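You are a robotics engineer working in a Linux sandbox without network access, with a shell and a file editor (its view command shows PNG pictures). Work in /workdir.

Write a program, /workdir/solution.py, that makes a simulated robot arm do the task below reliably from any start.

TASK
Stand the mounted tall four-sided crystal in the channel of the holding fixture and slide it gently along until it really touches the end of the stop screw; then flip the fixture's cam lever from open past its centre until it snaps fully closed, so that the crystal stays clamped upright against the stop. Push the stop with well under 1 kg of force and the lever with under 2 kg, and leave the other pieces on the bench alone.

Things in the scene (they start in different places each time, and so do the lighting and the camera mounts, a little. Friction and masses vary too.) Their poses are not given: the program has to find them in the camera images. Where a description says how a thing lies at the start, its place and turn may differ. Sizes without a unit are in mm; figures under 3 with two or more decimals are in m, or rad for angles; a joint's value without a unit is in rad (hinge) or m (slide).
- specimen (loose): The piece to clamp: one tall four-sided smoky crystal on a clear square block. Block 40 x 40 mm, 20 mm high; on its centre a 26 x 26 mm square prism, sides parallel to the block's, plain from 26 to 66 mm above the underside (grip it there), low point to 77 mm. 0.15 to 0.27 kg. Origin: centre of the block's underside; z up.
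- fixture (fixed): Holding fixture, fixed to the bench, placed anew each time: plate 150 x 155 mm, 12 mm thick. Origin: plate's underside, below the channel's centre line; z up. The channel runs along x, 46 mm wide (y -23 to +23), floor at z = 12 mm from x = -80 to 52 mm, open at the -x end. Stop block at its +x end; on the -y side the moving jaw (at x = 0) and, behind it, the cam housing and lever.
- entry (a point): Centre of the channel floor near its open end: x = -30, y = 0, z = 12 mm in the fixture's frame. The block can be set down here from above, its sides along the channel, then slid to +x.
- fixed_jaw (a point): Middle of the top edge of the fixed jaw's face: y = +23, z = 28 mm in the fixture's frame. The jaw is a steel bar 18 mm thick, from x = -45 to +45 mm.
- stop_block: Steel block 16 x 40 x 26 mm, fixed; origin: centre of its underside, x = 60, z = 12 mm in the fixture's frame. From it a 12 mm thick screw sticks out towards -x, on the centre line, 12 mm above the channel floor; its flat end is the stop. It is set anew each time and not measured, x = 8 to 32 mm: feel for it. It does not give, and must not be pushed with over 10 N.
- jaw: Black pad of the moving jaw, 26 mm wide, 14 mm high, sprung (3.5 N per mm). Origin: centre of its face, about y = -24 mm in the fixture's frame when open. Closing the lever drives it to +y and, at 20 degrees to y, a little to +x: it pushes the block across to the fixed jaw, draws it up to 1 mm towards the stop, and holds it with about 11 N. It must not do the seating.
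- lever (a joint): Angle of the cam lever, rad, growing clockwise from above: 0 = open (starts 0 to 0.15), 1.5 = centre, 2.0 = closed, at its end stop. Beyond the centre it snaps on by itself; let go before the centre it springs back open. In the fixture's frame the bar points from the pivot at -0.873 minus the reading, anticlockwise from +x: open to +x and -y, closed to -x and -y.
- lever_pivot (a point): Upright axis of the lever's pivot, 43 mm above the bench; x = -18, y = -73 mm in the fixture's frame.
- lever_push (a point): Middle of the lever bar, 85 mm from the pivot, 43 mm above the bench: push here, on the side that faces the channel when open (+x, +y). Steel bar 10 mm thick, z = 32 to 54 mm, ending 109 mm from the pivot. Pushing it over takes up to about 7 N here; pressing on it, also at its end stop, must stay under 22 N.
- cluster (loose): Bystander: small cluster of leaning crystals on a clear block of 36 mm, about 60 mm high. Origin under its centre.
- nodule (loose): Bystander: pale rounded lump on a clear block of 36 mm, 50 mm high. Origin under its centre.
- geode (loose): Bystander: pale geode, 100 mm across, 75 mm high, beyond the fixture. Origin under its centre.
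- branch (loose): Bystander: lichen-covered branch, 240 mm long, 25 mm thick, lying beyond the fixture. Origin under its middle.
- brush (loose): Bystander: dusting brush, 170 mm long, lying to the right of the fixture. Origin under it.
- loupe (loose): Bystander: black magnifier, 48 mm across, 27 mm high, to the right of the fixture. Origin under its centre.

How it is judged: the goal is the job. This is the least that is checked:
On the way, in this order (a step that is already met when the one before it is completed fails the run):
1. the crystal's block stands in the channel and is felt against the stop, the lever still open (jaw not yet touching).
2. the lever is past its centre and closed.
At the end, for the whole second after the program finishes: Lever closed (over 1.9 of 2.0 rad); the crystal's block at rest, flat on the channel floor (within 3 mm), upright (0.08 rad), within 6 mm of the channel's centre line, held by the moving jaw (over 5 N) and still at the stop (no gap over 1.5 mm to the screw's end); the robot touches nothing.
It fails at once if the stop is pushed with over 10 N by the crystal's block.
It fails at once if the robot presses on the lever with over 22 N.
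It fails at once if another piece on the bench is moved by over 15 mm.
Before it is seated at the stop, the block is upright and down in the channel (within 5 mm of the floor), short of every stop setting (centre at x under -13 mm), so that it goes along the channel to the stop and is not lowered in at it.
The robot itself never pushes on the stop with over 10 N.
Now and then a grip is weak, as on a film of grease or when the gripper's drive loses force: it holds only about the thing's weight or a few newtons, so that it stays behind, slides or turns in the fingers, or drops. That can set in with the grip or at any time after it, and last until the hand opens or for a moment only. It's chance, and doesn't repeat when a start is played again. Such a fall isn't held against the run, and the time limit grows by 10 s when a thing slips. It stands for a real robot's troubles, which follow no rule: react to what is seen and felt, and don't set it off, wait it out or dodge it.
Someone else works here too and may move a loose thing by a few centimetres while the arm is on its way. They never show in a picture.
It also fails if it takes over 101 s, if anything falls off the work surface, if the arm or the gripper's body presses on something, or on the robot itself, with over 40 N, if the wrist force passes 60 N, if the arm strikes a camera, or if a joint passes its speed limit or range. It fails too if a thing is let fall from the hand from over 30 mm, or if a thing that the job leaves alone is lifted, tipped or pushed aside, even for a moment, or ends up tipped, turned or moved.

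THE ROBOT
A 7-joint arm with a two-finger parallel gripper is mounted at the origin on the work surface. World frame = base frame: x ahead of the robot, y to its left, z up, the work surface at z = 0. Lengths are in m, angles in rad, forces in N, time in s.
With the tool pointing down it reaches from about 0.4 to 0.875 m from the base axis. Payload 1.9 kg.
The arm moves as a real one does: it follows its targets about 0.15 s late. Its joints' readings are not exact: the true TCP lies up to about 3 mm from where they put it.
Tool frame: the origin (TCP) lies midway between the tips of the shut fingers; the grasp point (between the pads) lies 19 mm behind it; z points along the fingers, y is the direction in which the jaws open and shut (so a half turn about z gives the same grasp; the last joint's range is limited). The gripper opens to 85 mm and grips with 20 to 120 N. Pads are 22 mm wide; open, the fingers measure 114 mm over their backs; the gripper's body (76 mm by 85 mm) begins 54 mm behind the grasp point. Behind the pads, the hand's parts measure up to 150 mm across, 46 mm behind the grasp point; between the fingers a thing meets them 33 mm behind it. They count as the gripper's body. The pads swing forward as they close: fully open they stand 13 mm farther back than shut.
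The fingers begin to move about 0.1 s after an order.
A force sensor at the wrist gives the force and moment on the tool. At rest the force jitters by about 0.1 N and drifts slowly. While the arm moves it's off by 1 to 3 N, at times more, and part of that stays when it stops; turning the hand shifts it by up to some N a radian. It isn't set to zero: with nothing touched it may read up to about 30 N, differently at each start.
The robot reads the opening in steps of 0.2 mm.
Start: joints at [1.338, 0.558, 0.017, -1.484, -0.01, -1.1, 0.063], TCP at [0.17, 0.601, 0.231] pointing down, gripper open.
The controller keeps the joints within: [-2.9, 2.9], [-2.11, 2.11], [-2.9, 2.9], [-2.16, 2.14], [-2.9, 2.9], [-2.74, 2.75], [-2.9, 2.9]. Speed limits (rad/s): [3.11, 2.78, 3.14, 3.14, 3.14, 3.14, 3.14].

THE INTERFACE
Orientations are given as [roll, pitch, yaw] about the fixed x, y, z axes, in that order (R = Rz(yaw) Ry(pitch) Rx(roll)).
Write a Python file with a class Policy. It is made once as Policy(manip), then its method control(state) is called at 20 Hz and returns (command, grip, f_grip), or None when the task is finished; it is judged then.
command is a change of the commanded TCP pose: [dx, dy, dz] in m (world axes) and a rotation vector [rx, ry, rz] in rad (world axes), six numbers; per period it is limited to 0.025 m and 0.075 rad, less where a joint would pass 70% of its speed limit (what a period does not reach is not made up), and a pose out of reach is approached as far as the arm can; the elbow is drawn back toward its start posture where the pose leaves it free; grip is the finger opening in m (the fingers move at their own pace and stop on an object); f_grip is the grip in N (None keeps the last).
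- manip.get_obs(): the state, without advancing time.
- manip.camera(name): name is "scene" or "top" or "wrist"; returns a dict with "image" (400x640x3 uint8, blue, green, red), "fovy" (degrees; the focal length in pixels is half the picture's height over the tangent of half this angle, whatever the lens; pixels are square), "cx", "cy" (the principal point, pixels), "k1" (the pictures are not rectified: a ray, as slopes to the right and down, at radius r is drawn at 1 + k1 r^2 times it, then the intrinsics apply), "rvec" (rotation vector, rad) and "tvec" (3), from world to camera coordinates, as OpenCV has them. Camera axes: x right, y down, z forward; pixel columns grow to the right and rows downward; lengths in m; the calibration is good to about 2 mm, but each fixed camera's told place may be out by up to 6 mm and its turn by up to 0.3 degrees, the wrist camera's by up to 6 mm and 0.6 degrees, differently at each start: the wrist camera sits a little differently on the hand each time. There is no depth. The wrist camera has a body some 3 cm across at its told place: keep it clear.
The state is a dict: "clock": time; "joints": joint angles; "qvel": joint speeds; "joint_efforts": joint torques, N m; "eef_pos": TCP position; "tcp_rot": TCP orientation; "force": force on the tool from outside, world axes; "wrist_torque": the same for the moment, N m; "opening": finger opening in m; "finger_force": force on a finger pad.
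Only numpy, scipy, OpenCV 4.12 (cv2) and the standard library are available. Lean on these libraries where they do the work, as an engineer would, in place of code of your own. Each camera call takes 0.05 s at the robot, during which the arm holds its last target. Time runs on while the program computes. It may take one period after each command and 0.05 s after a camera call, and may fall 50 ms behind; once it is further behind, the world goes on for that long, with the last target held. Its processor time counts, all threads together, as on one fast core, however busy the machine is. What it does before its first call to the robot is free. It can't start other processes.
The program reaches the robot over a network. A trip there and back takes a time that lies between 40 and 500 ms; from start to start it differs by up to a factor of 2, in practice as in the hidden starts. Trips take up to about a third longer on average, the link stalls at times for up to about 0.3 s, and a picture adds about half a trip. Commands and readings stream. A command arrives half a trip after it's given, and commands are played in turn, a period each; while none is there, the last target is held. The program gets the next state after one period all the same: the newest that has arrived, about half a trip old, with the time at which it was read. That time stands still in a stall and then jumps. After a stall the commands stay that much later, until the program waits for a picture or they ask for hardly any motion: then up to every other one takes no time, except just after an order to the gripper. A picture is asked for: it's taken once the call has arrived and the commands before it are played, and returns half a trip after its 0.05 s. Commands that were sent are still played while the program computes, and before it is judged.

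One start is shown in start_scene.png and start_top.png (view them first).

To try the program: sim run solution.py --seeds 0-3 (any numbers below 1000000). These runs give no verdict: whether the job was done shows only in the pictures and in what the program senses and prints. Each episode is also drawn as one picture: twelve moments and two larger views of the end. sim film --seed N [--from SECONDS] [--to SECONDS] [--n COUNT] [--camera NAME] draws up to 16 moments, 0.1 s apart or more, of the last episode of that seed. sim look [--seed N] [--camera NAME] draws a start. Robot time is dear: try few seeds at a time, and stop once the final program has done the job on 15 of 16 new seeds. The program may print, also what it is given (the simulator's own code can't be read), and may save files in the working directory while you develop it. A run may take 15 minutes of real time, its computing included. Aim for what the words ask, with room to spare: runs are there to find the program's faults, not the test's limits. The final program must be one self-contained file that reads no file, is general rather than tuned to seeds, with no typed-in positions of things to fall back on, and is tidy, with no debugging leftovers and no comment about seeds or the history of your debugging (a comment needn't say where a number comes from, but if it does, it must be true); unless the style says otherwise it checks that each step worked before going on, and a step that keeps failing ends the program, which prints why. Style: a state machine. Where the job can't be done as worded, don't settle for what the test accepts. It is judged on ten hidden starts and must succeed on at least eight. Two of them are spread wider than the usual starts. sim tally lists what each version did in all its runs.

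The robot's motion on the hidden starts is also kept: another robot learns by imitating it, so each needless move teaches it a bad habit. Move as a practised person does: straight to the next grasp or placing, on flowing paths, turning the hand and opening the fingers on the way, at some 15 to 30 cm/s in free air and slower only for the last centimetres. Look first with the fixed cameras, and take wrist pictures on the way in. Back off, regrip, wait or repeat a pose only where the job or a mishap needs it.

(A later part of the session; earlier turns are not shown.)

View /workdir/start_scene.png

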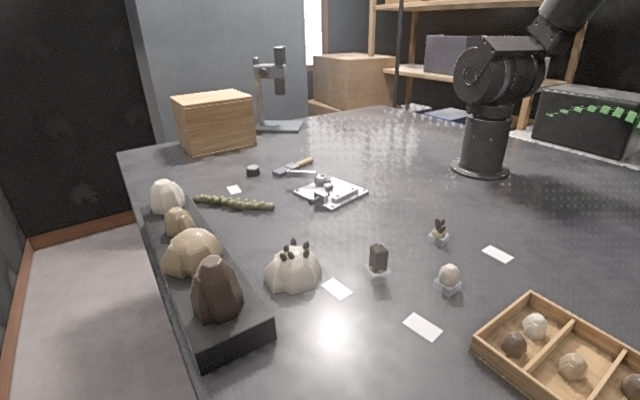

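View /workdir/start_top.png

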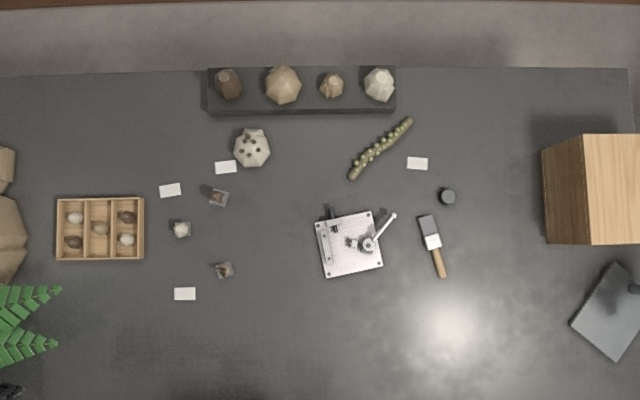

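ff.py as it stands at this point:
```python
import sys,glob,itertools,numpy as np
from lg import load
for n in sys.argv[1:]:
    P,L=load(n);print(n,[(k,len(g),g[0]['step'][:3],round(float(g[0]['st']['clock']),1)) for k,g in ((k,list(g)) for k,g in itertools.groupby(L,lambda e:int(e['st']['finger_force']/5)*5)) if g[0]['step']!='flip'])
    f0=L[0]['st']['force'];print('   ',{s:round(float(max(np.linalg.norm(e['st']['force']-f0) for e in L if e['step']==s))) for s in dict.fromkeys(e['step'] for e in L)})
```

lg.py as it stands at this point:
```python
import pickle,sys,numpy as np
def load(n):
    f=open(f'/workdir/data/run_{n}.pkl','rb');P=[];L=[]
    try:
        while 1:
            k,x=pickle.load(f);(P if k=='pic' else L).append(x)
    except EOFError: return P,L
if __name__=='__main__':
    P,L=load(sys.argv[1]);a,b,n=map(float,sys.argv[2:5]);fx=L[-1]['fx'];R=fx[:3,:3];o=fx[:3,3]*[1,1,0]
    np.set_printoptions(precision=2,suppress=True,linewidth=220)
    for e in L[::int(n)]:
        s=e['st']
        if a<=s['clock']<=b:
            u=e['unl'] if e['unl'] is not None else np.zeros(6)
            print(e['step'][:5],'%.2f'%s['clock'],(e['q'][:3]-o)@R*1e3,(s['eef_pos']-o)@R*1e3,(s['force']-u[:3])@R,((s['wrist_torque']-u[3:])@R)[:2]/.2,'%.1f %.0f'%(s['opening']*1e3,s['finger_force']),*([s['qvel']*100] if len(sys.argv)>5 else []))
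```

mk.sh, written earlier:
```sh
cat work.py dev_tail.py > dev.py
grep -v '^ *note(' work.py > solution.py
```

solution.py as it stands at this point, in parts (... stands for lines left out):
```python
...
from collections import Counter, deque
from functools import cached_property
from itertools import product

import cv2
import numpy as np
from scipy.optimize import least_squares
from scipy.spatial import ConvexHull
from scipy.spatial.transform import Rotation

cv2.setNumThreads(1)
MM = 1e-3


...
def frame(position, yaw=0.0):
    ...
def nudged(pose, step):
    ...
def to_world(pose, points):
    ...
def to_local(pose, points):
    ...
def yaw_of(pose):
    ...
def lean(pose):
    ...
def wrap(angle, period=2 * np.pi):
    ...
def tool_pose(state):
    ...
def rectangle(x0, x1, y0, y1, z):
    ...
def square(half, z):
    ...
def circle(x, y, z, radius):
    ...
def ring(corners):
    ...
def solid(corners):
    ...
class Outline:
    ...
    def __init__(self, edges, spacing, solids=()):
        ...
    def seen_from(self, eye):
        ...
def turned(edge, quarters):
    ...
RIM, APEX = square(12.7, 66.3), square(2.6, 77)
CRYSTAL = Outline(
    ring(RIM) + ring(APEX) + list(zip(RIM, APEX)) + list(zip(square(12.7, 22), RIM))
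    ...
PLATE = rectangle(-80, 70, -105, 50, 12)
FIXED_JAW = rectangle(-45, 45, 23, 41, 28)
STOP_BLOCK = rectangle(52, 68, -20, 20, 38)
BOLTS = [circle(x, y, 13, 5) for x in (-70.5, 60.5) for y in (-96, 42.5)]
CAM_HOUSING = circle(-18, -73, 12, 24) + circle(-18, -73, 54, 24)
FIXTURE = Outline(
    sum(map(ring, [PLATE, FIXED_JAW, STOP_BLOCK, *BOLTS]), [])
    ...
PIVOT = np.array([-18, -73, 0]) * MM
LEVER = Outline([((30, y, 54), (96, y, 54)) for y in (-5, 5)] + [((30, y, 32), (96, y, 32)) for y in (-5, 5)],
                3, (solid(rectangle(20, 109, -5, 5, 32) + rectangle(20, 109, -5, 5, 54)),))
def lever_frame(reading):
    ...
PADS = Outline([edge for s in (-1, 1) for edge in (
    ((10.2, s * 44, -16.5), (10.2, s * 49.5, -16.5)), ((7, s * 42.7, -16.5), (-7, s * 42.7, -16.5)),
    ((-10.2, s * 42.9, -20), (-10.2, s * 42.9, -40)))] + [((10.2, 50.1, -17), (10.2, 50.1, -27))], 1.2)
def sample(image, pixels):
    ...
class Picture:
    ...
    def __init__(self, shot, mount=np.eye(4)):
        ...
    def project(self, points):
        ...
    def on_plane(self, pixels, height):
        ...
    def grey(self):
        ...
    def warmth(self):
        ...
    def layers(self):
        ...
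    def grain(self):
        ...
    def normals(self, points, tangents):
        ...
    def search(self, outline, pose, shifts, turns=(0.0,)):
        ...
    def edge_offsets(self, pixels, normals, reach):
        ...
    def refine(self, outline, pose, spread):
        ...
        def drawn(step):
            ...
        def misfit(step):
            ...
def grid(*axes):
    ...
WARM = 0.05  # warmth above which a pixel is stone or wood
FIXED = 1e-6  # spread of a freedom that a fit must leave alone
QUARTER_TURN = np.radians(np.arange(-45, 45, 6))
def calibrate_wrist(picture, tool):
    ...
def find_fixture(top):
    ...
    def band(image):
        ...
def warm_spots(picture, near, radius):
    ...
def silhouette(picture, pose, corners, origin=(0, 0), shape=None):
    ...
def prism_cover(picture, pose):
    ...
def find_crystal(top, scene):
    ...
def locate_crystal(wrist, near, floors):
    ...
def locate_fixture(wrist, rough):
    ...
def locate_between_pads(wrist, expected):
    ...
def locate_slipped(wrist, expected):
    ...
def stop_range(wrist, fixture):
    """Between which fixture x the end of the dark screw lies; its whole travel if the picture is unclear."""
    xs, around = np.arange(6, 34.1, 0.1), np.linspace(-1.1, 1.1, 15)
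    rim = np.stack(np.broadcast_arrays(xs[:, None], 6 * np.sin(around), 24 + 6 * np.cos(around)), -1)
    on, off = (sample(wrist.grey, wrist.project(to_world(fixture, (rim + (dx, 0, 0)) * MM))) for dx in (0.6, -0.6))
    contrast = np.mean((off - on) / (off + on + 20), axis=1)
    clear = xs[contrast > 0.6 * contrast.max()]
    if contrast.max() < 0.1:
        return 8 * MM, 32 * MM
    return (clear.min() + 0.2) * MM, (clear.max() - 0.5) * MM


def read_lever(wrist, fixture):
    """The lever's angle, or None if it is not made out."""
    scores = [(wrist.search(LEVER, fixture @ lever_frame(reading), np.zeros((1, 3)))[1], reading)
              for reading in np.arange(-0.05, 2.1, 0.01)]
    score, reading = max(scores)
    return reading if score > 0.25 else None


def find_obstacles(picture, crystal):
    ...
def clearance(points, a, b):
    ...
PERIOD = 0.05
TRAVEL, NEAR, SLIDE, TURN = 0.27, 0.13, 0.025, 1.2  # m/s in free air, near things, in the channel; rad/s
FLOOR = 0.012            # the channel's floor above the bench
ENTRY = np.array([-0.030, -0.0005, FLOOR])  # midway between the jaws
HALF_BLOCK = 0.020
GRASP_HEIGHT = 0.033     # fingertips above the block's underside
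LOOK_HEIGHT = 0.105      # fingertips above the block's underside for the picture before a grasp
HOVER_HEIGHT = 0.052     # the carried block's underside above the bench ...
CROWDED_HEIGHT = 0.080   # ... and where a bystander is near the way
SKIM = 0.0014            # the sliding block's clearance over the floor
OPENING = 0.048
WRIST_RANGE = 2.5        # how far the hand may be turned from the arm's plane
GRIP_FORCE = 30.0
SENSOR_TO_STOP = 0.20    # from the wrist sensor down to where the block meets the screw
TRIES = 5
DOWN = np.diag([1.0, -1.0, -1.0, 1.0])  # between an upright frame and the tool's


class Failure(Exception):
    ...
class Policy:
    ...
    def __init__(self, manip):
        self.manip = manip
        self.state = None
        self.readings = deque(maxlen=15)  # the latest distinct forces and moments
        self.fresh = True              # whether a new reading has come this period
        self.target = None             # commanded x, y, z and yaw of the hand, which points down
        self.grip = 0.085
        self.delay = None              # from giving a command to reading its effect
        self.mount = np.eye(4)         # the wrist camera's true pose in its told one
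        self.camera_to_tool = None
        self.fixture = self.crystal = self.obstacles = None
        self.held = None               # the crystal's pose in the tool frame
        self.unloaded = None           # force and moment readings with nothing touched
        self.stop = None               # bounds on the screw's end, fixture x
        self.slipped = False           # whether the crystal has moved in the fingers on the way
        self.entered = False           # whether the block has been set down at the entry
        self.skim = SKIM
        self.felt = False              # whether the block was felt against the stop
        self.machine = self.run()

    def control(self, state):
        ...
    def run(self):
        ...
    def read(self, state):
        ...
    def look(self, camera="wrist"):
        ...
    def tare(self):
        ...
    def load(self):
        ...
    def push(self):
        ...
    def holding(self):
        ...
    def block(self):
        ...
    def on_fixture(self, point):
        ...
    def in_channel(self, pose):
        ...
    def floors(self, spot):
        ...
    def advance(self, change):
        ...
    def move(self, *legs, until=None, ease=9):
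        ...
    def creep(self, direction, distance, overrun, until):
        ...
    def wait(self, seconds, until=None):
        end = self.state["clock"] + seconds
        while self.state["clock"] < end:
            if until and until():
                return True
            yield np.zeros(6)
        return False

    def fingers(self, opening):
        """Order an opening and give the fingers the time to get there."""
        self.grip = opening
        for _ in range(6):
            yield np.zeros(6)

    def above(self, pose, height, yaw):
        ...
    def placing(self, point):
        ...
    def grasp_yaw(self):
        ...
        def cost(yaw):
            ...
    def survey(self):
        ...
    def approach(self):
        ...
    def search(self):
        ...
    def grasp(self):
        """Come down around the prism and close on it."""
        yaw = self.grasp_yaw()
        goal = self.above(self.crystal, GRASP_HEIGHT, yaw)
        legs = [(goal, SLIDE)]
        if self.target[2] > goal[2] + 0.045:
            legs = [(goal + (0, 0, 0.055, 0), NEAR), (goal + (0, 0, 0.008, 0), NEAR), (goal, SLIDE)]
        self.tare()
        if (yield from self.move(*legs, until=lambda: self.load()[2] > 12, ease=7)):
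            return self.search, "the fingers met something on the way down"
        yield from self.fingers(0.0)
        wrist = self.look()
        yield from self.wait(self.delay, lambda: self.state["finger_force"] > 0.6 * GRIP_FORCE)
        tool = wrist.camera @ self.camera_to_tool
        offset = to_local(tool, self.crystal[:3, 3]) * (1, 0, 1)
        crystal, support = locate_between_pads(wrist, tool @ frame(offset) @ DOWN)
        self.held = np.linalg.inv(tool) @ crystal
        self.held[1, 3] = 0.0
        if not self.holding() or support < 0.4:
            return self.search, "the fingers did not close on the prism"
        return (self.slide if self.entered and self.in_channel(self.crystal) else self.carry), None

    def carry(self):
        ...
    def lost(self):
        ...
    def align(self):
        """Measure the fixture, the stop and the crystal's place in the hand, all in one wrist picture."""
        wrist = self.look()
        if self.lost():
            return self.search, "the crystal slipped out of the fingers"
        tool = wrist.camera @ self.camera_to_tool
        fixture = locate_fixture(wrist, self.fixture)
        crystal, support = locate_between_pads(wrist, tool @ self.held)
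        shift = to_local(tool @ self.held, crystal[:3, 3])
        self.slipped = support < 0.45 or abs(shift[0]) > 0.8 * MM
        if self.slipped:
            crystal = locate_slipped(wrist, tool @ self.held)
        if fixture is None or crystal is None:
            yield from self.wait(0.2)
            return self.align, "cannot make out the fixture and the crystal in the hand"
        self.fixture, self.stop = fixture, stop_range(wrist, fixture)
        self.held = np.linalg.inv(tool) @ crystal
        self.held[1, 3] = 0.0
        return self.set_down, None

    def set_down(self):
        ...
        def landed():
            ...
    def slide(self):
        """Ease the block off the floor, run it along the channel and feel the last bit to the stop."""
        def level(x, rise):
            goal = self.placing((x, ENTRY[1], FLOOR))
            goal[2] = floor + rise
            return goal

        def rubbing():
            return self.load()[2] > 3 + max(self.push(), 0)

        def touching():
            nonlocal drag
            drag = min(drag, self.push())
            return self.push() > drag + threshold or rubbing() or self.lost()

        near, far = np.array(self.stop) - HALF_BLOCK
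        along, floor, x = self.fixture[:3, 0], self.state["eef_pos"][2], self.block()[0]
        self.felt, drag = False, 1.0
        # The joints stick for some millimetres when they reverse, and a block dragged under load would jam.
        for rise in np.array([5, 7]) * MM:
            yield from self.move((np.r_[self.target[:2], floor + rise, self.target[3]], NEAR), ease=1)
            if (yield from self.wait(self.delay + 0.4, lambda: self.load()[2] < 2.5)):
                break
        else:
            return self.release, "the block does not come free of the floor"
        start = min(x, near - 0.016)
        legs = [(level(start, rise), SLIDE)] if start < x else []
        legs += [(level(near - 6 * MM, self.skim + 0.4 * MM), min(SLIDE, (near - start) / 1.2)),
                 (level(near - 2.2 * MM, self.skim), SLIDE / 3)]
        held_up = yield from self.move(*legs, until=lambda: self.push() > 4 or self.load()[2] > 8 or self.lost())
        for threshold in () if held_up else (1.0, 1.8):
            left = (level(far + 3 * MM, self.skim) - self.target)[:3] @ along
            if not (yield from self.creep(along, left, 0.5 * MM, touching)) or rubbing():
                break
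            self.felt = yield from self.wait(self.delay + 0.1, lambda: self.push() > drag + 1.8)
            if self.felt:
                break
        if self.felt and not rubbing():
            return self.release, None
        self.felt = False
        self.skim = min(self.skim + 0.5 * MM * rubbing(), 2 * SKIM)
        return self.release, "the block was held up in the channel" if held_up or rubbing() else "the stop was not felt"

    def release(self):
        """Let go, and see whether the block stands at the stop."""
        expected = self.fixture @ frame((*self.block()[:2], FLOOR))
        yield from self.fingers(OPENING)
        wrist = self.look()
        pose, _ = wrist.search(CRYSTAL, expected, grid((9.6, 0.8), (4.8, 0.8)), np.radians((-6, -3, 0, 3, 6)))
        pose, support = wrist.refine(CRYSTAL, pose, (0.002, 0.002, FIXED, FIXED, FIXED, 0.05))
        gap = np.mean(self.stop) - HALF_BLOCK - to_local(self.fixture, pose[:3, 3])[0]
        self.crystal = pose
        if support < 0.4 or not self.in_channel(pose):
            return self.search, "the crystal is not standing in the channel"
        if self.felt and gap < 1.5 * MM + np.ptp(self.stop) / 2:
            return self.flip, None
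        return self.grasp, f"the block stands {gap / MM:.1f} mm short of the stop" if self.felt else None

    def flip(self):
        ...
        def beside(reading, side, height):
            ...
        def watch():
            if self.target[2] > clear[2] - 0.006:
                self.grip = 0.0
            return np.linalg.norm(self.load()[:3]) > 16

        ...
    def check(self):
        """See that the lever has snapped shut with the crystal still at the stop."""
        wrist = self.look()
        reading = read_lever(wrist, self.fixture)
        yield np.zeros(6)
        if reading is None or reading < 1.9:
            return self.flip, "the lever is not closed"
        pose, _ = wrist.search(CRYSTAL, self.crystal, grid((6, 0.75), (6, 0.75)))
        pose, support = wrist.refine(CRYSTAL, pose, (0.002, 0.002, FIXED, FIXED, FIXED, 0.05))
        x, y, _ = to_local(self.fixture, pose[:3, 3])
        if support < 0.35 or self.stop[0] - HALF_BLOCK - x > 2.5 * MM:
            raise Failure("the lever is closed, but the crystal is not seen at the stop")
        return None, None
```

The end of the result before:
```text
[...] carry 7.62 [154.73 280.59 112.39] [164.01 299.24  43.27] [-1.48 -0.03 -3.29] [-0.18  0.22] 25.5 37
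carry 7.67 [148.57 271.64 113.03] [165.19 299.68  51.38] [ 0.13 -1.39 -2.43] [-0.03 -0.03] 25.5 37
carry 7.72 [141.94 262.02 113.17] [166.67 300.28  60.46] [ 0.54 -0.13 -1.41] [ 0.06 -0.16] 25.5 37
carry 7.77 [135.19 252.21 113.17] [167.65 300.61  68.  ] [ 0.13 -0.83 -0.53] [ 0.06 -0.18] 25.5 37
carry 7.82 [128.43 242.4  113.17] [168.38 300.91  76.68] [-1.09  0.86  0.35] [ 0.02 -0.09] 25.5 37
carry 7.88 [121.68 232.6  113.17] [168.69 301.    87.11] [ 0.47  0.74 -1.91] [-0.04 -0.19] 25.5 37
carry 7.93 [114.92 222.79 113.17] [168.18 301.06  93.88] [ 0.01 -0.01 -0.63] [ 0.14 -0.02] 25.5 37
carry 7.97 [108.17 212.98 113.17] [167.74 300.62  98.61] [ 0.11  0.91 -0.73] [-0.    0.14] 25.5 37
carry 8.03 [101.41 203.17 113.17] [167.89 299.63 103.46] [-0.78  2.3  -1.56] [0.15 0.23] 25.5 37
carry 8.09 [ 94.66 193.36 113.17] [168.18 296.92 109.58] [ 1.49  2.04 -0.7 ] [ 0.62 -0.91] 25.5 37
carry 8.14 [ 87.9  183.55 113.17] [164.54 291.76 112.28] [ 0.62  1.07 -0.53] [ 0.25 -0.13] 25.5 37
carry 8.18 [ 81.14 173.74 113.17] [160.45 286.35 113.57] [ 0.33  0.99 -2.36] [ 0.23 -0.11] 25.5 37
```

```bash
cd /workdir; python3 - <<'E'
s=open('work.py').read()
def rep(a,b,new):
    global s
    i=s.index(a);j=s.index(b,i);s=s[:i]+new+s[j:]
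def sub(a,b):
    global s
    assert a in s,a
    s=s.replace(a,b)
sub("GRIP_FORCE = 30.0","GRIP_FORCE = 60.0")
rep("    def fingers","    def above",'''    def fingers(self, opening, rise=0.0):
        """Order an opening and give the fingers the time to get there, raising the hand's target meanwhile."""
        self.grip = opening
        for share in (0, 0, 0.5, 0.5, 0, 0):
            yield self.advance(np.array([0, 0, share * rise, 0]))

''')
sub("        yield from self.fingers(0.0)\n","        yield from self.fingers(0.0, rise=2 * MM)  # halts the sinking arm, which would press the block on the bench\n")
rep("    clear = xs[contrast","def read_lever",'''    peaks = xs[find_peaks(contrast, height=0.6 * contrast.max(), distance=10)[0]]
    note("stop", peaks, contrast.max())
    if contrast.max() < 0.1 or not len(peaks):
        return 8 * MM, 32 * MM
    return (peaks.min() - 0.6) * MM, (peaks.max() - 0.6) * MM  # contact comes a little short of the rim seen


''')
sub("from scipy.spatial import","from scipy.signal import find_peaks\nfrom scipy.spatial import")
rep("        def rubbing","        near, far = np.array",'''        def rubbing():
            return self.load()[2] > 3 + max(self.push(), 0)

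        def upset():
            return rubbing() or self.state["finger_force"] < 0.7 * GRIP_FORCE or self.lost()

        def touching():
            nonlocal drag
            drag = min(drag, self.push())
            return self.push() > drag + threshold or upset()

''')
rep("        held_up = yield","    def release",'''        held_up = yield from self.move(*legs, until=lambda: self.push() > 3 or upset())
        for threshold in () if held_up else (1.0, 1.8):
            left = (level(far + self.overreach, self.skim) - self.target)[:3] @ along
            if not (yield from self.creep(along, left, 0.5 * MM, touching)) or upset():
                break
            self.felt = yield from self.wait(self.delay + 0.1, lambda: self.push() > drag + 1.8)
            if self.felt:
                break
        note("stop felt", self.felt, self.block() * 1e3, near * 1e3, self.push(), drag, self.load(), self.state["finger_force"])
        if held_up or upset():
            self.felt = False
            self.skim = min(self.skim + 0.4 * MM * rubbing(), 2.4 * MM)
            return self.release, "the block rubbed in the channel or the grip gave way"
        if not self.felt:
            self.overreach += 1.5 * MM
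            return self.release, "the stop was not felt"
        return self.release, None

''')
sub("        self.skim = SKIM\n","        self.skim = 1.4 * MM           # the sliding block's clearance over the floor\n        self.overreach = 2 * MM        # how far past the seen stop to feel for it\n")
rep("SKIM =","OPENING = 0.048","")
sub("gap < 1.5 * MM + np.ptp","gap < 1.2 * MM + np.ptp")
rep("        reading = read_lever(wrist","        return None, None",'''        fixture = locate_fixture(wrist, self.fixture)
        fixture = self.fixture if fixture is None else fixture
        reading = read_lever(wrist, fixture)
        yield np.zeros(6)
        if reading is None or reading < 1.8:
            return self.flip, "the lever is not closed"
        clamped = fixture @ frame((to_local(self.fixture, self.crystal[:3, 3])[0], 0.003, FLOOR))
        pose, _ = wrist.search(CRYSTAL, clamped, grid((6, 0.75), (3, 0.75)))
        pose, support = wrist.refine(CRYSTAL, pose, (0.002, 0.002, FIXED, FIXED, FIXED, 0.05))
        gap = self.stop[0] - HALF_BLOCK - to_local(fixture, pose[:3, 3])[0]
        note("final", to_local(fixture, pose[:3, 3]) * 1e3, gap * 1e3, support)
        if support < 0.35 or gap > 1.5 * MM:
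            raise Failure("the lever is closed, but the crystal is not seen at the stop")
''')
sub("[:3]) > 16","[:3]) > 17")
open('work.py','w').write(s)
E
sh mk.sh; sim run dev.py --seeds 5-8 | grep -v STATE
```

```text
seed 5: ran (26.97 s, 0.67 s of it while the program computed)
  peaks (forces smoothed over 0.04 s; joint_speed as a share of its limit): {'wrist_N': 45.18, 'joint_speed': 0.14}
  printed:
      . delay 0.594
      . file 605_-97
      . sighted [0.623 0.312 0.   ] 0.833 0.821
      . moved [-1.222  5.216  0.   ] -0.608
      . grip 0.025 61.637 [-0.037  0.    32.59 ] [-0.342  0.    32.59 ] 0.749
      . carry [0.623 0.312 0.113 0.199] 0.0
      . fixture [ 0.608 -0.097 -0.   ] [ 0.606 -0.097 -0.   ] 0.69
      . held [0.207 0.394 0.   ] 0.633
      . stop [24.2] 0.71
      . floor True [-29.994  -0.273  12.154] [-0.411  0.449  3.806  0.074  0.136 -0.009]
      . stop felt True [ 3.681 -0.245 13.664] 3.6 2.047 -0.141 [-1.721  0.63   0.203  0.092  0.399 -0.004] 58.828
      . released [ 3.185 -0.268 12.   ] -1.093 0.724 0.415
      . fixture [ 0.609 -0.096  0.001] [ 0.608 -0.097 -0.   ] 0.768
      . lever 2.01 0.538
      . final [ 3.761  3.25  12.   ] -0.161 0.818
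    Done: the crystal is clamped against the stop.
      . PEAK push 4.0 floor 46.7 lever 13.6
seed 6: ran (24.83 s, 0.68 s of it while the program computed)
  peaks (forces smoothed over 0.04 s; joint_speed as a share of its limit): {'wrist_N': 31.41, 'joint_speed': 0.18}
  printed:
      . delay 0.616
      . file 495_-3
      . sighted [ 0.624  0.161 -0.   ] 0.854 0.853
      . moved [ 3.664  5.427 -0.   ] 0.607
      . grip 0.025 62.504 [-0.181 -0.    32.915] [-0.659  0.    32.915] 0.693
      . carry [0.624 0.161 0.085 0.482] 0.082
      . fixture [ 0.498  0.002 -0.001] [ 0.495 -0.003 -0.   ] 0.692
      . held [-0.083  0.487  0.   ] 0.638
      . stop [29.8] 0.572
      . floor True [-29.831  -0.321  12.703] [-0.15   0.341  3.01   0.107  0.043 -0.005]
      . stop felt True [ 8.779  0.01  13.651] 9.2 2.616 -0.124 [-2.192 -0.29  -1.332 -0.026  0.526 -0.014] 58.95
      . released [ 8.098  0.669 12.   ] -1.668 0.546 1.102
      . fixture [0.499 0.002 0.001] [ 0.498  0.002 -0.001] 0.829
      . lever 2.01 0.491
      . final [ 9.781  2.937 12.   ] -0.581 0.841
    Done: the crystal is clamped against the stop.
      . PEAK push 8.9 floor 14.8 lever 19.3
seed 7: ran (23.07 s, 0.63 s of it while the program computed)
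  peaks (forces smoothed over 0.04 s; joint_speed as a share of its limit): {'wrist_N': 28.85, 'joint_speed': 0.16}
  printed:
      . delay 0.502
      . file 586_100
      . sighted [0.567 0.215 0.   ] 0.879 0.878
      . moved [0.7   5.004 0.   ] -1.303
      . grip 0.025 62.134 [-0.176 -0.    32.933] [ 0.143  0.    32.933] 0.497
      . carry [0.567 0.215 0.085 0.396] 0.069
      . fixture [0.588 0.105 0.   ] [0.587 0.101 0.   ] 0.604
      . held [0.009 0.388 0.   ] 0.583
      . stop [24.8] 0.593
      . floor True [-30.402  -0.521  11.623] [-0.404  0.133  2.488  0.042  0.048  0.006]
      . stop felt True [ 4.663 -0.098 13.583] 4.2 2.102 -0.049 [-2.143 -0.41   1.013 -0.004  0.425 -0.005] 59.088
      . released [ 4.576 -0.147 12.   ] -0.34 0.709 -0.376
      . fixture [0.588 0.106 0.   ] [0.588 0.105 0.   ] 0.796
      . lever 2.01 0.437
      . final [ 4.716  3.351 12.   ] -0.516 0.892
    Done: the crystal is clamped against the stop.
      . PEAK push 3.2 floor 29.9 lever 13.4
seed 8: ran (24.87 s, 0.62 s of it while the program computed)
  peaks (forces smoothed over 0.04 s; joint_speed as a share of its limit): {'wrist_N': 49.03, 'joint_speed': 0.19}; upsets: ['specimen was moved 16 mm at 4.2 s']
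  printed:
      . delay 0.519
      . file 542_22
      . sighted [0.654 0.327 0.   ] 0.756 0.748
      . moved [ 4.543 18.531  0.   ] 1.099
      . grip 0.025 62.688 [-1.449  0.    33.267] [-2.55   0.    33.267] 0.643
      . carry [0.654 0.327 0.085 0.752] 0.064
      . fixture [0.542 0.026 0.   ] [0.542 0.022 0.   ] 0.763
      . held [0.309 0.418 0.   ] 0.668
      . stop [16.1] 0.477
      . floor True [-29.989  -0.318  11.826] [-0.725 -0.069  2.86   0.062  0.088  0.001]
      . stop felt True [-4.382 -0.321 13.589] -4.5 1.987 -0.068 [-1.324 -0.019 -0.514 -0.048  0.395 -0.002] 58.957
      . released [-4.955 -0.262 12.   ] -0.257 0.558 0.455
      . fixture [ 0.542  0.027 -0.   ] [0.542 0.026 0.   ] 0.752
      . lever 2.01 0.419
      . final [-3.962  3.84  12.   ] -0.538 0.815
    Done: the crystal is clamped against the stop.
      . PEAK push 3.6 floor 49.3 lever 13.4
seed 5 drawn, picture: /workdir/pics/film_32_5.png
seed 6 drawn, picture: /workdir/pics/film_32_6.png
seed 7 drawn, picture: /workdir/pics/film_32_7.png
seed 8 drawn, picture: /workdir/pics/film_32_8.png
4 run
```

```bash
cd /workdir; python3 ff.py 605_-97 495_-3 586_100 542_22; python3 - <<'E'
from lg import *
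import subprocess
for n,step,a,b,k in(('542_22','slide',-.5,1.6,2),('605_-97','slide',-.3,1.8,2),('495_-3','release',-1.6,1.2,1),('495_-3','flip',1.9,4,2)):
    P,L=load(n);t=[e['st']['clock'] for e in L if e['step']==step][0]
    print(n,step);print(subprocess.run(['python3','lg.py',n,str(t+a),str(t+b),str(k)],capture_output=True,text=True).stdout)
E
```

```text
605_-97 [(0, 81, 'app', 0.0), (60, 12, 'car', 7.5), (55, 88, 'car', 8.1), (60, 12, 'sli', 13.3), (55, 115, 'sli', 13.8)]
    {'approach': 3, 'grasp': 2, 'carry': 22, 'set_down': 3, 'slide': 47, 'release': 3, 'flip': 10, 'check': 2, '': 1}
495_-3 [(0, 87, 'app', 0.0), (60, 11, 'car', 7.8), (55, 69, 'car', 8.3), (60, 9, 'sli', 12.5), (55, 86, 'sli', 12.9)]
    {'approach': 3, 'grasp': 2, 'carry': 32, 'set_down': 3, 'slide': 12, 'release': 9, 'flip': 11, 'check': 1, '': 1}
586_100 [(0, 82, 'app', 0.0), (60, 10, 'car', 6.8), (55, 48, 'car', 7.3), (60, 8, 'sli', 10.3), (55, 109, 'sli', 10.7)]
    {'approach': 4, 'grasp': 2, 'carry': 27, 'set_down': 2, 'slide': 30, 'release': 4, 'flip': 10, 'check': 1, '': 1}
542_22 [(0, 83, 'app', 0.0), (60, 11, 'car', 7.1), (55, 79, 'car', 7.6), (60, 9, 'sli', 12.2), (65, 2, 'sli', 12.7), (55, 100, 'sli', 12.8)]
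    {'approach': 3, 'grasp': 2, 'carry': 29, 'set_down': 3, 'slide': 50, 'release': 4, 'flip': 10, 'check': 1, '': 0}
542_22 slide
set_d 11.68 [-27.76  -0.5   45.13] [-27.45  -0.24  46.38] [ 0.03 -0.4   0.  ] [ 0.   -0.04] 25.3 59
set_d 11.77 [-27.76  -0.5   44.93] [-27.5   -0.25  46.23] [-0.14  0.02  0.17] [ 0.04 -0.04] 25.3 59
set_d 11.87 [-27.76  -0.5   44.74] [-27.53  -0.26  46.1 ] [-0.27 -0.23 -0.09] [0.   0.01] 25.3 59
set_d 11.96 [-27.76  -0.5   44.55] [-27.54  -0.28  45.93] [ 0.12 -0.12  0.19] [ 0.04 -0.02] 25.3 59
set_d 12.05 [-27.76  -0.5   44.36] [-27.66  -0.31  45.48] [ 0.05 -0.25 -0.36] [-0.01  0.03] 25.3 59
slide 12.12 [-27.76  -0.5   50.28] [-27.73  -0.32  45.28] [-1.27  0.24  5.98] [0.77 0.78] 25.3 60
slide 12.25 [-27.76  -0.5   50.28] [-27.7   -0.33  45.26] [-3.19  1.54 16.52] [2.45 2.8 ] 25.3 61
slide 12.37 [-27.76  -0.5   50.28] [-27.68  -0.36  45.23] [-5.18  3.01 26.45] [3.62 4.51] 25.3 62
slide 12.46 [-27.76  -0.5   50.28] [-27.68  -0.33  45.21] [-6.28  4.02 33.67] [4.57 5.8 ] 25.3 63
slide 12.56 [-27.76  -0.5   50.28] [-27.66  -0.37  45.19] [-7.97  5.01 41.61] [5.63 7.23] 25.3 64
slide 12.68 [-27.76  -0.5   50.28] [-27.64  -0.37  45.15] [-9.99  6.07 50.49] [7.01 9.01] 25.3 66
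slide 12.77 [-27.76  -0.5   50.28] [-27.4   -0.42  45.38] [0.23 0.05 0.26] [-0.06 -0.12] 25.3 59
slide 12.85 [-27.65  -0.5   50.26] [-27.17  -0.52  45.94] [ 0.73 -0.27  0.22] [-0.1  -0.39] 25.3 59
slide 12.96 [-27.02  -0.5   50.16] [-27.79  -0.23  47.08] [ 0.38  0.09 -0.13] [ 0.07 -0.  ] 25.3 59
slide 13.07 [-25.61  -0.5   49.92] [-27.5   -0.5   48.57] [ 0.43 -0.24 -0.18] [-0.02 -0.05] 25.3 59
slide 13.17 [-23.67  -0.49  49.61] [-27.19  -0.6   49.57] [ 0.24  0.09 -0.22] [-0.01 -0.03] 25.3 59
slide 13.25 [-21.63  -0.49  49.27] [-27.    -0.53  50.02] [ 0.05  0.18 -0.27] [-0.02 -0.  ] 25.3 59
slide 13.33 [-19.59  -0.49  48.93] [-27.26  -0.46  50.14] [ 0.44  0.37 -0.41] [-0.03  0.05] 25.3 59
slide 13.47 [-17.54  -0.48  48.59] [-27.89  -0.39  50.03] [-0.08 -0.13 -0.06] [-0.06  0.02] 25.3 59
slide 13.56 [-15.5   -0.48  48.26] [-28.14  -0.29  49.98] [ 0.23 -0.36  0.05] [0.04 0.03] 25.3 59
slide 13.63 [-13.46  -0.48  47.92] [-28.37  -0.24  49.93] [ 0.36 -0.05  0.13] [ 0.05 -0.06] 25.3 59

605_-97 slide
set_d 12.93 [-29.87  -0.5   44.19] [-29.83  -0.27  45.19] [0.1  0.09 0.24] [0.04 0.04] 25.3 59
set_d 13.03 [-29.87  -0.5   44.02] [-29.86  -0.29  44.96] [-0.22  0.16 -0.01] [ 0.02 -0.02] 25.3 59
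set_d 13.12 [-29.87  -0.5   43.86] [-29.86  -0.29  44.78] [-0.16  0.13 -0.32] [-0.01 -0.04] 25.3 59
slide 13.22 [-29.87  -0.5   49.65] [-29.85  -0.27  44.65] [-1.01  0.72  5.9 ] [0.39 1.22] 25.3 60
slide 13.32 [-29.87  -0.5   49.65] [-29.79  -0.26  44.64] [-2.85  1.45 14.22] [0.85 3.21] 25.3 61
slide 13.42 [-29.87  -0.5   49.65] [-29.77  -0.26  44.62] [-5.24  2.08 22.35] [1.43 5.21] 25.3 62
slide 13.49 [-29.87  -0.5   49.65] [-29.75  -0.26  44.6 ] [-6.95  2.47 28.53] [1.95 6.86] 25.3 62
slide 13.58 [-29.87  -0.5   49.65] [-29.74  -0.25  44.57] [-9.09  3.28 35.93] [2.7  8.69] 25.3 63
slide 13.72 [-29.87  -0.5   49.65] [-29.73  -0.28  44.52] [-11.92   3.92  46.3 ] [ 3.56 11.44] 25.3 65
slide 13.79 [-29.87  -0.5   49.65] [-29.65  -0.27  44.68] [-7.75  0.23 10.3 ] [0.2  7.83] 25.3 60
slide 13.92 [-29.84  -0.5   49.65] [-29.38  -0.25  45.56] [ 0.58  0.2  -0.08] [ 0.04 -0.24] 25.3 59
slide 14.01 [-29.47  -0.5   49.61] [-29.83  -0.34  46.72] [0.23 0.2  0.42] [ 0.05 -0.  ] 25.3 59
slide 14.12 [-28.27  -0.5   49.47] [-29.54  -0.35  48.18] [-0.11  0.38  0.28] [-0.01 -0.  ] 25.3 59
slide 14.22 [-26.23  -0.5   49.23] [-29.31  -0.31  49.07] [-0.13  0.15 -0.06] [ 0.01 -0.1 ] 25.3 59
slide 14.32 [-23.85  -0.5   48.96] [-29.16  -0.21  49.49] [ 0.32  0.02 -0.18] [-0.02 -0.1 ] 25.3 59
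slide 14.38 [-21.44  -0.51  48.68] [-29.37  -0.26  49.56] [ 0.35  0.07 -0.41] [-0.01  0.02] 25.3 59
slide 14.47 [-19.04  -0.51  48.4 ] [-30.1   -0.32  49.35] [-0.   -0.14 -0.4 ] [-0.    0.06] 25.3 59
slide 14.57 [-16.63  -0.51  48.12] [-30.02  -0.33  49.39] [ 0.16 -0.   -0.02] [-0.05 -0.03] 25.3 59
slide 14.72 [-14.23  -0.51  47.84] [-30.58  -0.52  49.31] [ 0.35 -0.   -0.14] [-0.02 -0.03] 25.3 59
slide 14.82 [-11.82  -0.51  47.57] [-31.2   -0.8   49.22] [-0.02 -0.36 -0.13] [ 0.02 -0.02] 25.3 59
slide 14.91 [-9.41 -0.52 47.29] [-28.53  -0.75  50.31] [-0.14 -0.32 -0.47] [-0.06 -0.  ] 25.3 59
slide 15.03 [-7.01 -0.52 47.01] [-23.25  -0.43  50.56] [0.42 0.75 0.28] [ 0.05 -0.1 ] 25.3 59

495_-3 release
slide 15.32 [ 8.22 -0.6  46.35] [ 4.81 -0.36 46.8 ] [ 0.05 -0.   -0.26] [ 0.01 -0.03] 25.3 59
slide 15.38 [ 8.26 -0.6  46.35] [ 5.29 -0.36 46.7 ] [ 0.28  0.34 -0.05] [ 0.04 -0.03] 25.3 59
slide 15.45 [ 8.3  -0.6  46.35] [ 5.9  -0.4  46.58] [-0.06  0.11 -0.4 ] [ 0.06 -0.04] 25.3 59
slide 15.50 [ 8.34 -0.6  46.35] [ 6.31 -0.4  46.57] [ 0.23 -0.03 -0.19] [0.   0.01] 25.3 59
slide 15.53 [ 8.38 -0.6  46.35] [ 6.55 -0.4  46.54] [ 0.06 -0.07 -0.19] [ 0.03 -0.  ] 25.3 59
slide 15.57 [ 8.42 -0.6  46.35] [ 6.88 -0.39 46.53] [-0.14  0.24 -0.18] [0.03 0.  ] 25.3 59
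slide 15.62 [ 8.46 -0.6  46.35] [ 7.22 -0.4  46.5 ] [-0.    0.09  0.02] [ 0.08 -0.04] 25.3 59
slide 15.69 [ 8.5  -0.6  46.35] [ 7.65 -0.38 46.47] [0.1  0.18 0.12] [ 0.1  -0.02] 25.3 59
slide 15.74 [ 8.55 -0.6  46.35] [ 7.86 -0.37 46.41] [0.23 0.44 0.1 ] [ 0.1  -0.07] 25.3 59
slide 15.80 [ 8.59 -0.6  46.35] [ 8.02 -0.4  46.37] [ 0.37  0.22 -0.24] [ 0.07 -0.09] 25.3 59
slide 15.85 [ 8.63 -0.6  46.35] [ 8.07 -0.41 46.3 ] [ 0.36  0.27 -0.31] [ 0.11 -0.04] 25.3 59
slide 15.90 [ 8.67 -0.6  46.35] [ 8.15 -0.37 46.23] [ 0.21  0.29 -0.66] [ 0.06 -0.08] 25.3 59
slide 15.95 [ 8.71 -0.6  46.35] [ 8.19 -0.37 46.16] [ 0.    0.18 -0.34] [ 0.05 -0.08] 25.3 59
slide 16.00 [ 8.75 -0.6  46.35] [ 8.25 -0.35 46.1 ] [ 0.33  0.06 -0.34] [ 0.05 -0.11] 25.3 59
slide 16.02 [ 8.79 -0.6  46.35] [ 8.28 -0.39 46.08] [ 0.26  0.26 -0.27] [ 0.09 -0.11] 25.3 59
slide 16.02 [ 8.79 -0.6  46.35] [ 8.28 -0.39 46.08] [ 0.26  0.26 -0.27] [ 0.09 -0.11] 25.3 59
slide 16.07 [ 8.83 -0.6  46.35] [ 8.35 -0.35 46.01] [ 0.02  0.21 -0.2 ] [ 0.06 -0.05] 25.3 59
slide 16.12 [ 8.87 -0.6  46.35] [ 8.41 -0.35 45.94] [ 0.07  0.06 -0.08] [ 0.06 -0.02] 25.3 59
slide 16.23 [ 8.91 -0.6  46.35] [ 8.52 -0.34 45.82] [ 0.15 -0.02  0.01] [ 0.01 -0.05] 25.3 59
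slide 16.31 [ 8.95 -0.6  46.35] [ 8.62 -0.34 45.73] [-0.09  0.07 -0.17] [ 0.05 -0.05] 25.3 59
slide 16.36 [ 8.99 -0.6  46.35] [ 8.68 -0.32 45.68] [ 0.07  0.12 -0.25] [-0.03 -0.03] 25.3 59
slide 16.39 [ 9.03 -0.6  46.35] [ 8.72 -0.32 45.63] [ 0.03 -0.12 -0.16] [ 0.   -0.02] 25.3 59
slide 16.44 [ 9.07 -0.6  46.35] [ 8.76 -0.31 45.56] [ 0.02  0.14 -0.04] [ 0.02 -0.03] 25.3 59
slide 16.49 [ 9.11 -0.6  46.35] [ 8.8  -0.34 45.5 ] [ 0.05  0.13 -0.02] [ 0.06 -0.05] 25.3 59
slide 16.54 [ 9.15 -0.6  46.35] [ 8.86 -0.31 45.46] [ 0.17 -0.1  -0.18] [0.01 0.03] 25.3 59
slide 16.59 [ 9.19 -0.6  46.35] [ 8.95 -0.33 45.42] [ 0.21  0.2  -0.42] [ 0.13 -0.05] 25.3 59
slide 16.64 [ 9.24 -0.6  46.35] [ 8.97 -0.33 45.35] [ 0.31 -0.05 -0.24] [ 0.02 -0.07] 25.3 59
slide 16.69 [ 9.28 -0.6  46.35] [ 9.13 -0.29 45.46] [ 0.66 -0.2  -0.49] [ 0.02 -0.17] 25.3 59
slide 16.74 [ 9.32 -0.6  46.35] [ 9.32 -0.24 45.73] [ 0.42 -0.36 -0.21] [ 0.01 -0.08] 25.3 59
slide 16.79 [ 9.36 -0.6  46.35] [ 9.59 -0.2  46.09] [ 0.4  -0.02 -0.27] [-0.07 -0.06] 25.3 59
slide 16.84 [ 9.4  -0.6  46.35] [ 9.8  -0.15 46.42] [-0.71 -0.21 -0.57] [-0.08  0.99] 25.3 59
relea 16.90 [ 9.4  -0.6  46.35] [ 9.88 -0.1  46.6 ] [-3.63 -0.67 -2.09] [-0.54  4.24] 25.3 59
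relea 16.95 [ 9.4  -0.6  46.35] [ 9.94 -0.06 46.66] [-5.27 -0.68 -2.94] [-0.75  5.91] 25.3 59
relea 17.00 [ 9.4  -0.6  46.35] [ 9.99 -0.08 46.67] [-6.63 -0.8  -2.42] [-0.73  7.3 ] 25.3 59
relea 17.01 [ 9.4  -0.6  46.35] [10.01 -0.1  46.67] [-6.83 -1.08 -2.22] [-0.79  7.6 ] 25.3 59
relea 17.05 [ 9.4  -0.6  46.35] [10.04 -0.09 46.67] [-8.11 -0.76 -1.47] [-0.75  8.82] 25.3 59
relea 17.05 [ 9.4  -0.6  46.35] [10.04 -0.09 46.67] [-8.11 -0.76 -1.47] [-0.75  8.82] 25.3 59
flip 17.05 [ 9.4  -0.6  46.51] [10.04 -0.09 46.67] [-8.11 -0.99 -3.56] [-0.81  8.87] 25.3 59

495_-3 flip
flip 19.01 [ 54.43 -99.67  85.29] [ 3.87 -0.36 71.42] [-1.8   0.39  1.01] [0.04 0.05] 48.0 0
flip 19.11 [  59.43 -111.24   77.09] [ 6.44 -1.51 86.92] [-0.72 -1.4   1.31] [0.11 0.18] 48.0 0
flip 19.19 [  60.71 -115.02   66.26] [11.27 -5.99 96.49] [-1.65  1.01  1.55] [0.32 0.12] 48.0 0
flip 19.31 [  60.36 -115.61   54.44] [ 21.58 -25.54 102.15] [-0.62  1.59 -0.36] [0.21 0.07] 34.8 0
flip 19.40 [  58.94 -116.8    44.29] [ 30.31 -47.73 101.84] [ 0.06 -0.67  0.4 ] [-0.13  0.11] 20.9 0
flip 19.50 [  55.24 -119.97   38.29] [ 39.97 -70.56  97.51] [0.04 1.12 0.21] [-0.07 -0.01] 5.9 0
flip 19.60 [  49.54 -125.14   36.44] [ 49.07 -91.52  91.95] [ 0.78 -1.24  2.92] [-0.19 -0.06] 0.0 0
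flip 19.69 [  43.3  -131.12   36.33] [  54.4  -106.19   85.51] [ 0.44 -0.04  1.93] [-0.41 -0.13] 0.0 0
flip 19.81 [  37.05 -136.87   36.33] [  58.1  -114.5    73.35] [ 1.27 -0.6  -0.21] [-0.25 -0.04] 0.0 0
flip 19.90 [  30.4  -142.05   36.33] [  60.5  -115.54   62.11] [ 0.1  -0.46 -0.71] [-0.03  0.04] 0.0 0
flip 19.99 [  23.26 -146.53   36.33] [  63.42 -115.99   52.24] [0.13 0.56 0.7 ] [0.04 0.11] 0.0 0
flip 20.09 [  15.72 -150.29   36.33] [  61.64 -117.84   43.43] [ 0.65 -0.22  0.19] [ 0.04 -0.12] 0.0 0
flip 20.15 [   7.83 -153.26   36.33] [  57.62 -119.91   39.81] [0.42 0.88 0.59] [0.   0.07] 0.0 0
flip 20.15 [  -0.31 -155.45   36.33] [  57.62 -119.91   39.81] [0.42 0.88 0.59] [0.   0.07] 0.0 0
flip 20.38 [  -8.63 -156.79   36.33] [  40.41 -133.21   33.88] [ 0.39  0.45 -0.47] [ 0.04 -0.08] -0.0 0
flip 20.50 [ -17.04 -157.32   36.33] [  33.96 -139.1    35.17] [ 2.42  3.52 -1.64] [ 2.94 -2.55] -0.0 2
flip 20.58 [ -25.46 -156.98   36.33] [  29.51 -142.65   36.15] [ 3.41  3.26 -1.29] [ 3.03 -2.83] -0.0 2
flip 20.65 [ -33.81 -155.83   36.33] [  26.46 -144.79   36.43] [ 3.43  4.56 -2.  ] [ 3.96 -3.08] -0.0 2
flip 20.81 [ -42.   -153.83   36.33] [  15.86 -150.18   36.36] [ 4.3   4.92 -1.2 ] [ 4.71 -4.19] -0.0 3
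flip 20.89 [ -49.95 -151.04   36.33] [   9.72 -152.68   36.42] [ 5.04  4.52 -1.13] [ 4.33 -4.84] -0.0 3
flip 20.98 [ -57.58 -147.45   36.33] [   2.72 -154.79   36.51] [ 5.47  4.92 -1.58] [ 4.05 -5.43] -0.0 3
```

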